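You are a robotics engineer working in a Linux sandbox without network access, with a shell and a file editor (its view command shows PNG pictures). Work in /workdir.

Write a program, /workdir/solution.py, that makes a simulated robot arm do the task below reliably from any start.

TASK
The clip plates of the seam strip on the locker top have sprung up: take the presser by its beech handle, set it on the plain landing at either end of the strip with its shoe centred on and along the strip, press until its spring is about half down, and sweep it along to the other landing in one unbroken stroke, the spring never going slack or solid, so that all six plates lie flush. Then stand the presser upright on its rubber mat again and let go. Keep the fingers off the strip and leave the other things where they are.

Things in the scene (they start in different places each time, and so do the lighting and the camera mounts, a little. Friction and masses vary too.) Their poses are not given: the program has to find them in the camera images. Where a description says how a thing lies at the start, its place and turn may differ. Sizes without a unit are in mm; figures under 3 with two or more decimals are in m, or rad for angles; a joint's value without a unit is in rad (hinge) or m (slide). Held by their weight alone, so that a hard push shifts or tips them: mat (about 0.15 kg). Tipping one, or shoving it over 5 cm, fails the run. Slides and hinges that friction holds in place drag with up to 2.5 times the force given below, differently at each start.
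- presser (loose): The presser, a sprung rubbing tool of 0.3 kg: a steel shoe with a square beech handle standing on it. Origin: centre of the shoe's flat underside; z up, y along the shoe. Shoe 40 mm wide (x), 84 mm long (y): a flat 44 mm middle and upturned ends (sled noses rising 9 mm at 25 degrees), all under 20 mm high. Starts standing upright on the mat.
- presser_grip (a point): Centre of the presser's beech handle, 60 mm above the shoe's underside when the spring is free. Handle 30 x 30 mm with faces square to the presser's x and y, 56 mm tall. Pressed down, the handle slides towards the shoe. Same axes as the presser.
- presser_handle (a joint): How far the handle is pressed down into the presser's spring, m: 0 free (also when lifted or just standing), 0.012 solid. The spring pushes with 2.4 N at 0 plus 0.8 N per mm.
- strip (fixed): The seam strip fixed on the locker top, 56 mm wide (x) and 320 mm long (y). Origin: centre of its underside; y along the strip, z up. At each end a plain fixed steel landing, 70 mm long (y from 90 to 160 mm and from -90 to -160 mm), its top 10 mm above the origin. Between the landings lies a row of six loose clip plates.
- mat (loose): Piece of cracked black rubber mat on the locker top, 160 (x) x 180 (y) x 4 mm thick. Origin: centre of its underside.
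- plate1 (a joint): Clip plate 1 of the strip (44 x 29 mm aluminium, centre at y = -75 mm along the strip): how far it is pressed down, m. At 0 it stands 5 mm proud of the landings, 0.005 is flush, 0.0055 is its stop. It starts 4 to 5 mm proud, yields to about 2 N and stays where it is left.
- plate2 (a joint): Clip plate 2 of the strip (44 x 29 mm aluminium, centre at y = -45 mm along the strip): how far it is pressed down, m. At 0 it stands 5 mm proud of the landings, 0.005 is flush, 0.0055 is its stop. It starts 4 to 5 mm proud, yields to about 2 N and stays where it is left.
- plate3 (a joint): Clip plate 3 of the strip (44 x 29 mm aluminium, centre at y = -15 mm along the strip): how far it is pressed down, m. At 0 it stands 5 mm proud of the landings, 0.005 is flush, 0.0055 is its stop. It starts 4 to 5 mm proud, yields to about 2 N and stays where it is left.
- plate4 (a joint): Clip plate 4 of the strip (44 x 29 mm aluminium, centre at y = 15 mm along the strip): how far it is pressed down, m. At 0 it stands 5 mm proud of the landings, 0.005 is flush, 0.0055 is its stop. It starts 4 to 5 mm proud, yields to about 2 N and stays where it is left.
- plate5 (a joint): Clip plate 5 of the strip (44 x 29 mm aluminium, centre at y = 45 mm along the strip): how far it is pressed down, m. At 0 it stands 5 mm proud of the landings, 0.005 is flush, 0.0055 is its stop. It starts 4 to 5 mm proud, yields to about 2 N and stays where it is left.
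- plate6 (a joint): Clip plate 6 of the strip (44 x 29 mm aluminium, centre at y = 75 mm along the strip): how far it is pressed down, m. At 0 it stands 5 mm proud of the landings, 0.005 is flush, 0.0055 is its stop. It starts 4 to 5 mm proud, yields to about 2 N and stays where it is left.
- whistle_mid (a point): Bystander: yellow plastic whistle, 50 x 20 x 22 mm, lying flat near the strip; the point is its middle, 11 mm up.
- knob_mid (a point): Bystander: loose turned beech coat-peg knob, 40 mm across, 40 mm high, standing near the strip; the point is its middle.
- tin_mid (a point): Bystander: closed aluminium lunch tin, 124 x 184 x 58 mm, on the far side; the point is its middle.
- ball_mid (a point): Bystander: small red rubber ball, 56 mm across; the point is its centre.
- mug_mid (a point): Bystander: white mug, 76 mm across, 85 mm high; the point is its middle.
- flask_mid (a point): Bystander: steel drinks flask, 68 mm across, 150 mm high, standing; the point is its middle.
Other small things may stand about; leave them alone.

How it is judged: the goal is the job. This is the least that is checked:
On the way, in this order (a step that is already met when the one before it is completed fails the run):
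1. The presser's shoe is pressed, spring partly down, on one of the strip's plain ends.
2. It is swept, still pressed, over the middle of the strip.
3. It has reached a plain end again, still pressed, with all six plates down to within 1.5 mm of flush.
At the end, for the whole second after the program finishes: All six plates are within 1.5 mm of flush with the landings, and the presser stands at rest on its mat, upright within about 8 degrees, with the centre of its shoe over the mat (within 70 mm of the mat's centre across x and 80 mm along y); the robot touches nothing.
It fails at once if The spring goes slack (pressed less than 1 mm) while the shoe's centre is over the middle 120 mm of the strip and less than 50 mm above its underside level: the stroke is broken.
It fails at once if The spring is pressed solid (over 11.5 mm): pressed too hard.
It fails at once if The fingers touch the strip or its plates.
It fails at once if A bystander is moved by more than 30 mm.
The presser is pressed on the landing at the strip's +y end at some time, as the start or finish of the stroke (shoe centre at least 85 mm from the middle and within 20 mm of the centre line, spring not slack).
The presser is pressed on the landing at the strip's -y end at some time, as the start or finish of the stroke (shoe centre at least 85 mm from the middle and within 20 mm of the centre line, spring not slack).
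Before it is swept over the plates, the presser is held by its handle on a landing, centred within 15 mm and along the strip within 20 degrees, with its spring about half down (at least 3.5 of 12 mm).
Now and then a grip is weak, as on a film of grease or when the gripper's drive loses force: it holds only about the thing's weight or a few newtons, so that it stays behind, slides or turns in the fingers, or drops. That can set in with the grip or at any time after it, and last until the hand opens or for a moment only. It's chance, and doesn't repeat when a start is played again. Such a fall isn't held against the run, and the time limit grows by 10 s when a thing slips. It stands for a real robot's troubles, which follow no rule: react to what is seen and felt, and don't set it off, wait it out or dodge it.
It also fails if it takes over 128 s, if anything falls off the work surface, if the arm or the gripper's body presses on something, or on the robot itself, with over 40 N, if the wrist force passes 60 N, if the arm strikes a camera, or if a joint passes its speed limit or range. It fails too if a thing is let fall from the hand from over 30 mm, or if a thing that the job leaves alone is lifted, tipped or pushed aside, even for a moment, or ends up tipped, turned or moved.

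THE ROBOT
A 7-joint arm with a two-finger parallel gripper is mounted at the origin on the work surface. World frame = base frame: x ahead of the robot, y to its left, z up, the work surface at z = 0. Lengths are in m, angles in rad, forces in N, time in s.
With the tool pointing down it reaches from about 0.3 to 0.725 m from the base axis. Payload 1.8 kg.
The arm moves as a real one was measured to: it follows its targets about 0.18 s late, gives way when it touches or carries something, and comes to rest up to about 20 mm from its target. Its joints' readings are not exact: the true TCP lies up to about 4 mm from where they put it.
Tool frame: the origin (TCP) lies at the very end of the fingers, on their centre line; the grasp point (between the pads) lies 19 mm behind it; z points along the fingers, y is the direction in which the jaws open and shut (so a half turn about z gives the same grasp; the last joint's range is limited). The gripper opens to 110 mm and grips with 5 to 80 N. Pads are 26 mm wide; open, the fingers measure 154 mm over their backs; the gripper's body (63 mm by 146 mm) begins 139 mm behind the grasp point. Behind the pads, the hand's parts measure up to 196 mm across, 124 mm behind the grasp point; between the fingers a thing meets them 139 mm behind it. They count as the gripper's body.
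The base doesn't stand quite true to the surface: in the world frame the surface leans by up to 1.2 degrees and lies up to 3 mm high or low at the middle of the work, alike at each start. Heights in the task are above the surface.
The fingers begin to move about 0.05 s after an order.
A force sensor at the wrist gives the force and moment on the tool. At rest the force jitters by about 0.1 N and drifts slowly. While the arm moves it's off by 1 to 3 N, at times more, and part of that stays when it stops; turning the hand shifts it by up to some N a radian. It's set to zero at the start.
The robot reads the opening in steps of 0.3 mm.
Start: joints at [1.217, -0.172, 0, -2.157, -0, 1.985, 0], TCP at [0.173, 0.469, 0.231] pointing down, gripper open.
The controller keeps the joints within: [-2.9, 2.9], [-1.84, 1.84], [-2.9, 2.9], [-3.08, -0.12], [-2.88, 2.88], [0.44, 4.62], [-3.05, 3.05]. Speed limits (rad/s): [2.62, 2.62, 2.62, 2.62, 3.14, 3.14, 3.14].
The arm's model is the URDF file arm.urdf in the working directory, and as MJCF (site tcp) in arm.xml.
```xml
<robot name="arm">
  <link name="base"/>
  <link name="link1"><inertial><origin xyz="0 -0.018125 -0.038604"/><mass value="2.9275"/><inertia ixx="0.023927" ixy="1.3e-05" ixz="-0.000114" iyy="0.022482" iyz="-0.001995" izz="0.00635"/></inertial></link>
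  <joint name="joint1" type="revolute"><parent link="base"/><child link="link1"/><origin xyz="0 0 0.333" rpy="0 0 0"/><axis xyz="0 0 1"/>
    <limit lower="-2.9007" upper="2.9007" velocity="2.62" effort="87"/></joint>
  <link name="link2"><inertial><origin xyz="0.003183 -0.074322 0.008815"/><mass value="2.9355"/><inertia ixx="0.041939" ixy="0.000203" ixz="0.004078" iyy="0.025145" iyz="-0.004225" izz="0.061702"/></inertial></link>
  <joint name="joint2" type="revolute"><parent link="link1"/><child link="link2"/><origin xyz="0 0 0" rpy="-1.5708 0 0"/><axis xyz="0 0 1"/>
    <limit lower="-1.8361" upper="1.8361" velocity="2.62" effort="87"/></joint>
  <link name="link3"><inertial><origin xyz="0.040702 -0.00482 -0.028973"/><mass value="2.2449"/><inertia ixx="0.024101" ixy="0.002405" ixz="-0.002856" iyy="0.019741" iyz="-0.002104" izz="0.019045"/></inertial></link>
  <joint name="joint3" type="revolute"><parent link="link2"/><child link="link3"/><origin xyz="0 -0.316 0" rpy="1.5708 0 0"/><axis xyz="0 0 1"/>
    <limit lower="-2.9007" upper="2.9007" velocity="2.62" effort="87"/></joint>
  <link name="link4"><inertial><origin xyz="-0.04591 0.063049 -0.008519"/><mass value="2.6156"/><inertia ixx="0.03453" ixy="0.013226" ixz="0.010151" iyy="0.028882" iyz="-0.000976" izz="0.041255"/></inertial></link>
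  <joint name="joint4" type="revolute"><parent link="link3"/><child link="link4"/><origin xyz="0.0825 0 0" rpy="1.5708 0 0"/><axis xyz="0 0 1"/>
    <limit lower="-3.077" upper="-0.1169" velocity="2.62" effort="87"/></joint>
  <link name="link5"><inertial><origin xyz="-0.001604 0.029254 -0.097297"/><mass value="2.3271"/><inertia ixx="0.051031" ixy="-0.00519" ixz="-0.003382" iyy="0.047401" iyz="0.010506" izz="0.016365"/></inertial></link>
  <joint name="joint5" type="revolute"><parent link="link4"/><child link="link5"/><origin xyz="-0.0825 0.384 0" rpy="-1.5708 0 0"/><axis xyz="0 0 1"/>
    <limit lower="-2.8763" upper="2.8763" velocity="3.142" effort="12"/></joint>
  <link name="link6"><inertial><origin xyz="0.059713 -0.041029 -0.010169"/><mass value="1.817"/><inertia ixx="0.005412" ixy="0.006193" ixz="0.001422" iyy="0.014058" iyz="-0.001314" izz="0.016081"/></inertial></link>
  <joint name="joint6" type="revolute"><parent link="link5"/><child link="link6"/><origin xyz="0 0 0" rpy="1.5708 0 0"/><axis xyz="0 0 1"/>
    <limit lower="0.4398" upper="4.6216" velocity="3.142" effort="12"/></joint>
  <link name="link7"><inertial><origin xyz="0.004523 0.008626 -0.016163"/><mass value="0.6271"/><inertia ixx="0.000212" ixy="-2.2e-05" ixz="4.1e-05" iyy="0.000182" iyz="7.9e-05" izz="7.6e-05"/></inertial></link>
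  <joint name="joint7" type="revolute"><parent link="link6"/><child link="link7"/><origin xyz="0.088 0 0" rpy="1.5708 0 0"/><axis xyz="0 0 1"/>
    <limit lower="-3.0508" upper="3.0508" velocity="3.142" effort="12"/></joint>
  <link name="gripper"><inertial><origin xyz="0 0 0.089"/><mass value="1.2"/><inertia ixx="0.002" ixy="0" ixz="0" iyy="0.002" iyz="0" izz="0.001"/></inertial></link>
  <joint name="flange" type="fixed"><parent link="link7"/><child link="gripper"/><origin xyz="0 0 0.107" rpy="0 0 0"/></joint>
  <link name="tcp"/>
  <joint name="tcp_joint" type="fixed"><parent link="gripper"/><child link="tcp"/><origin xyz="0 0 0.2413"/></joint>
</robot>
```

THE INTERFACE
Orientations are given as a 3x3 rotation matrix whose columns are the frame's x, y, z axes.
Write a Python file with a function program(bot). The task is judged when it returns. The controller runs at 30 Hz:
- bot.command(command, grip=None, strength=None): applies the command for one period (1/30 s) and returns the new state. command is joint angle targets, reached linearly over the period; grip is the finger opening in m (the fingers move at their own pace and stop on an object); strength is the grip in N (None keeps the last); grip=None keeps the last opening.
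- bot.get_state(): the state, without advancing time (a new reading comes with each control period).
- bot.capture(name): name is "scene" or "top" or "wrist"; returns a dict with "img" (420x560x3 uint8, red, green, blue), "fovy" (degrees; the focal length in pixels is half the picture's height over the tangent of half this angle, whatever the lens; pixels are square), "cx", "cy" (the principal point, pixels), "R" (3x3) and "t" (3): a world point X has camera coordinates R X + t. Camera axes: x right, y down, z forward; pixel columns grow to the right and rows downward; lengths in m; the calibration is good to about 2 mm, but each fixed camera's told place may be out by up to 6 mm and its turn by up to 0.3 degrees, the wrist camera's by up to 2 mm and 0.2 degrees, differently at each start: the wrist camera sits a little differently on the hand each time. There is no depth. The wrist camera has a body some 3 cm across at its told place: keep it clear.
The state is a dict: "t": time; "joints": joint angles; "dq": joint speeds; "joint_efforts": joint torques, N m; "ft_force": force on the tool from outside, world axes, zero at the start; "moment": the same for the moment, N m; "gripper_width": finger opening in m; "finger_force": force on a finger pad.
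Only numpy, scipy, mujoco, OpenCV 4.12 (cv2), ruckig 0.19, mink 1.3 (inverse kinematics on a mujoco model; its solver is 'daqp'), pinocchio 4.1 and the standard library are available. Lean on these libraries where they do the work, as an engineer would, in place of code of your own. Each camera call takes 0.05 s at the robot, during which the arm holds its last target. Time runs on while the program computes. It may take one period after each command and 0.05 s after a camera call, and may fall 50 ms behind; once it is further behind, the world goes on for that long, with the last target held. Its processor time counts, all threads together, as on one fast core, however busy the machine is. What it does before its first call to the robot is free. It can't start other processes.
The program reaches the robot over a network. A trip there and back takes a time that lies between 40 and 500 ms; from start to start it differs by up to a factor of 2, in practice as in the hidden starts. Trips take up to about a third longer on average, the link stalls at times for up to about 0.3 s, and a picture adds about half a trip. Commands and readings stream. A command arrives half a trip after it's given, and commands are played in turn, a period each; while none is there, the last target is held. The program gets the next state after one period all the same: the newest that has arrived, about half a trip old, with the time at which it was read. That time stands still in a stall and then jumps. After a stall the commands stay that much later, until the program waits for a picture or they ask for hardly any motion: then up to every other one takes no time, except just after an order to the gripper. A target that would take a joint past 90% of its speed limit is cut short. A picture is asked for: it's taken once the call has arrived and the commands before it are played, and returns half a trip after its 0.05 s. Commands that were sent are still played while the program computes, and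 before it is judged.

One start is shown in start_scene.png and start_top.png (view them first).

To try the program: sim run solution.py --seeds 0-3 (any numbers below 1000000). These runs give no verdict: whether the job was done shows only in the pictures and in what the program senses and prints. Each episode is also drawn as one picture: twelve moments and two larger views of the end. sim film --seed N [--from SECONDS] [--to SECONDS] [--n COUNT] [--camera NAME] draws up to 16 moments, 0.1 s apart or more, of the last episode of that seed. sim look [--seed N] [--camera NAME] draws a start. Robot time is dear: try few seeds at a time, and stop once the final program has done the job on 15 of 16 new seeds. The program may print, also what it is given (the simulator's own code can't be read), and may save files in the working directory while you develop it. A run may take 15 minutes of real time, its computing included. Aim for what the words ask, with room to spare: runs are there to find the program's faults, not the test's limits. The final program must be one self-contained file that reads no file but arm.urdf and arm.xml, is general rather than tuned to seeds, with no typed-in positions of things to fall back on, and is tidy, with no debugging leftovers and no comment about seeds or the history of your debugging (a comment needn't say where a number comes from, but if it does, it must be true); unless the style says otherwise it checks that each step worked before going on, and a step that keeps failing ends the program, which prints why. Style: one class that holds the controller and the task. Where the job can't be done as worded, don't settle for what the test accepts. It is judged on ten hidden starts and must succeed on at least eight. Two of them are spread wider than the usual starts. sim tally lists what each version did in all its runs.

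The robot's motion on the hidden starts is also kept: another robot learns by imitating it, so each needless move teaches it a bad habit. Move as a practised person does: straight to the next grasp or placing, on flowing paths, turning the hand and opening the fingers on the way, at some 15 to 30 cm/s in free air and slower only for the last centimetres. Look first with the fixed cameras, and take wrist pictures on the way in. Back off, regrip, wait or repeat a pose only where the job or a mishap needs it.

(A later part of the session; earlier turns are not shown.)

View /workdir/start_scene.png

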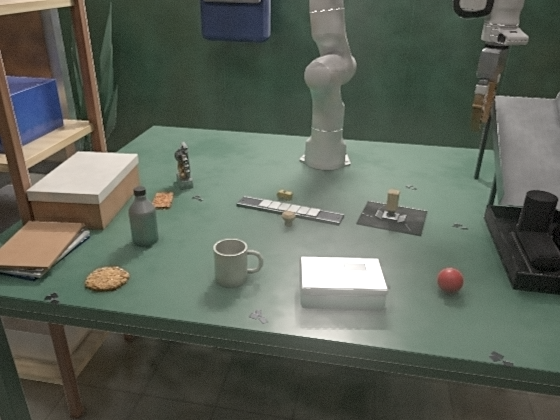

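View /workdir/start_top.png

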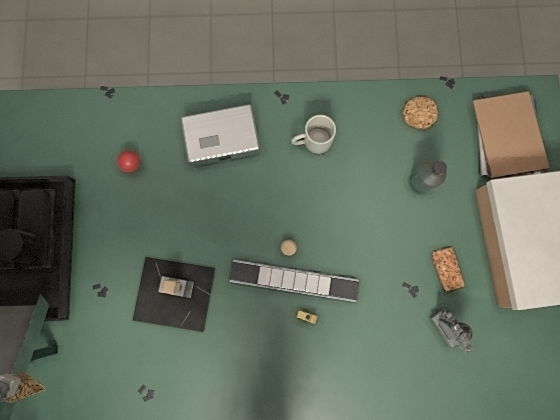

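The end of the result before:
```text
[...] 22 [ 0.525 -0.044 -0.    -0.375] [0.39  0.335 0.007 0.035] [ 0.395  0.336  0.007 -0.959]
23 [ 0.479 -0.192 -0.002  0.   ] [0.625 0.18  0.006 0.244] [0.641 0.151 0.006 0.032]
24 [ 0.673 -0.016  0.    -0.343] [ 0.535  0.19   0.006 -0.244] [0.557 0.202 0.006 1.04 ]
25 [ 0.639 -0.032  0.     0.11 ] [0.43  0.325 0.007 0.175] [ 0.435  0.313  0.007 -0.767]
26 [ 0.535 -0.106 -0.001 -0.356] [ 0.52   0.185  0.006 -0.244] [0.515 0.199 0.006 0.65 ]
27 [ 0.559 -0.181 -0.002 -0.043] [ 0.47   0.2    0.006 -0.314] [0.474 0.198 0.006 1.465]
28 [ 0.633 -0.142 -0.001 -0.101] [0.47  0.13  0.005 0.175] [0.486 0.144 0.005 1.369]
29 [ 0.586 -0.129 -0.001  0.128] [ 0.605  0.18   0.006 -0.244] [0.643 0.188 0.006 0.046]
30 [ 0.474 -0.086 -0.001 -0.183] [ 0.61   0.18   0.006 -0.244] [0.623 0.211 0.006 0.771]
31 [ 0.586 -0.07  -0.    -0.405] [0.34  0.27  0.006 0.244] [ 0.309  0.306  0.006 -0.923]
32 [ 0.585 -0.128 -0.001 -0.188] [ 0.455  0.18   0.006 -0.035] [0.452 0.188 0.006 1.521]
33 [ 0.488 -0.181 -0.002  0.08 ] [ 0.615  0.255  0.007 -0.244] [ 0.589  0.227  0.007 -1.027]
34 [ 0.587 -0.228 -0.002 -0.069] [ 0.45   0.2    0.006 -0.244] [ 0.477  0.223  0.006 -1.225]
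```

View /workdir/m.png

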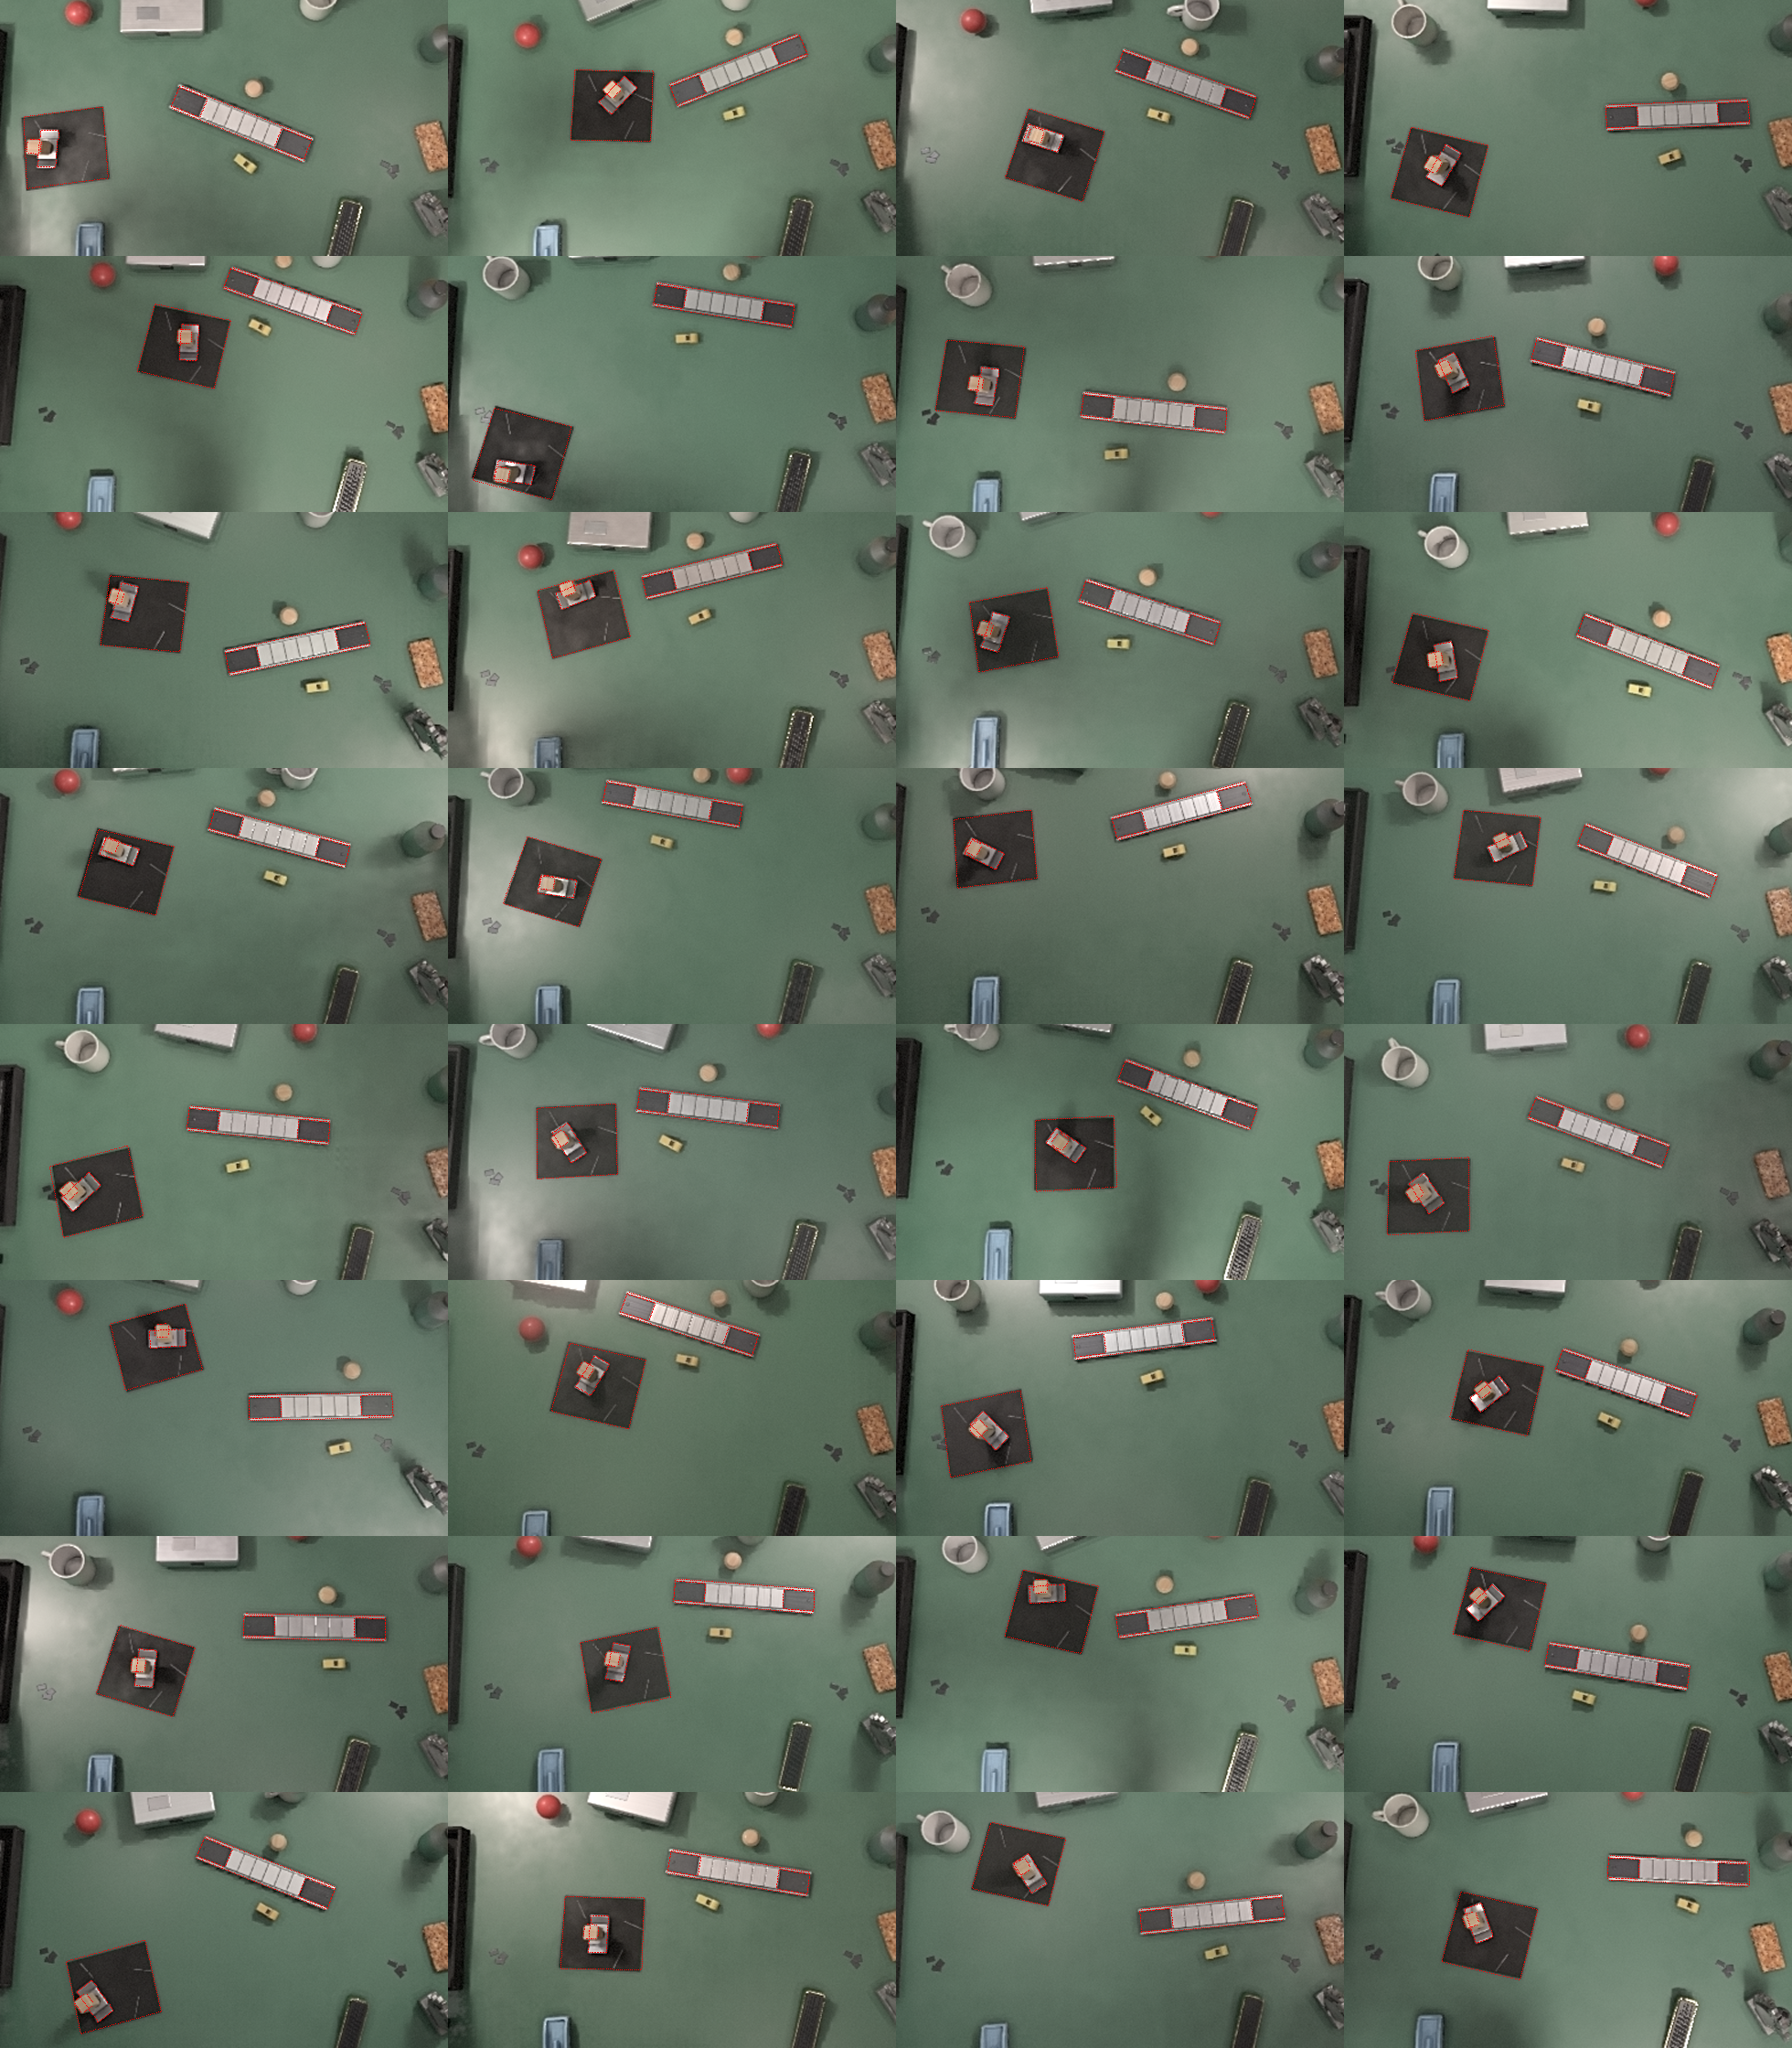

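```bash
cd /workdir; cat > t8.py <<'E'
import pickle,glob,cv2,numpy as np
d=pickle.load(open(sorted(glob.glob('data/cap*'))[0],'rb'))
a=cv2.resize(d['top']['img'][160:420,0:130],None,fx=4,fy=4,interpolation=cv2.INTER_CUBIC);b=cv2.resize(d['scene']['img'][40:300,430:560],None,fx=4,fy=4,interpolation=cv2.INTER_CUBIC)
c=cv2.resize(d['wrist']['img'],None,fx=1.5,fy=1.5);c=np.vstack([c,np.zeros((1040-630,840,3),np.uint8)])
cv2.imwrite('m.png',(255*(np.hstack([a,b,c])/255.)**.7).astype(np.uint8)[:,:,::-1])
E
python t8.py
```

View /workdir/m.png

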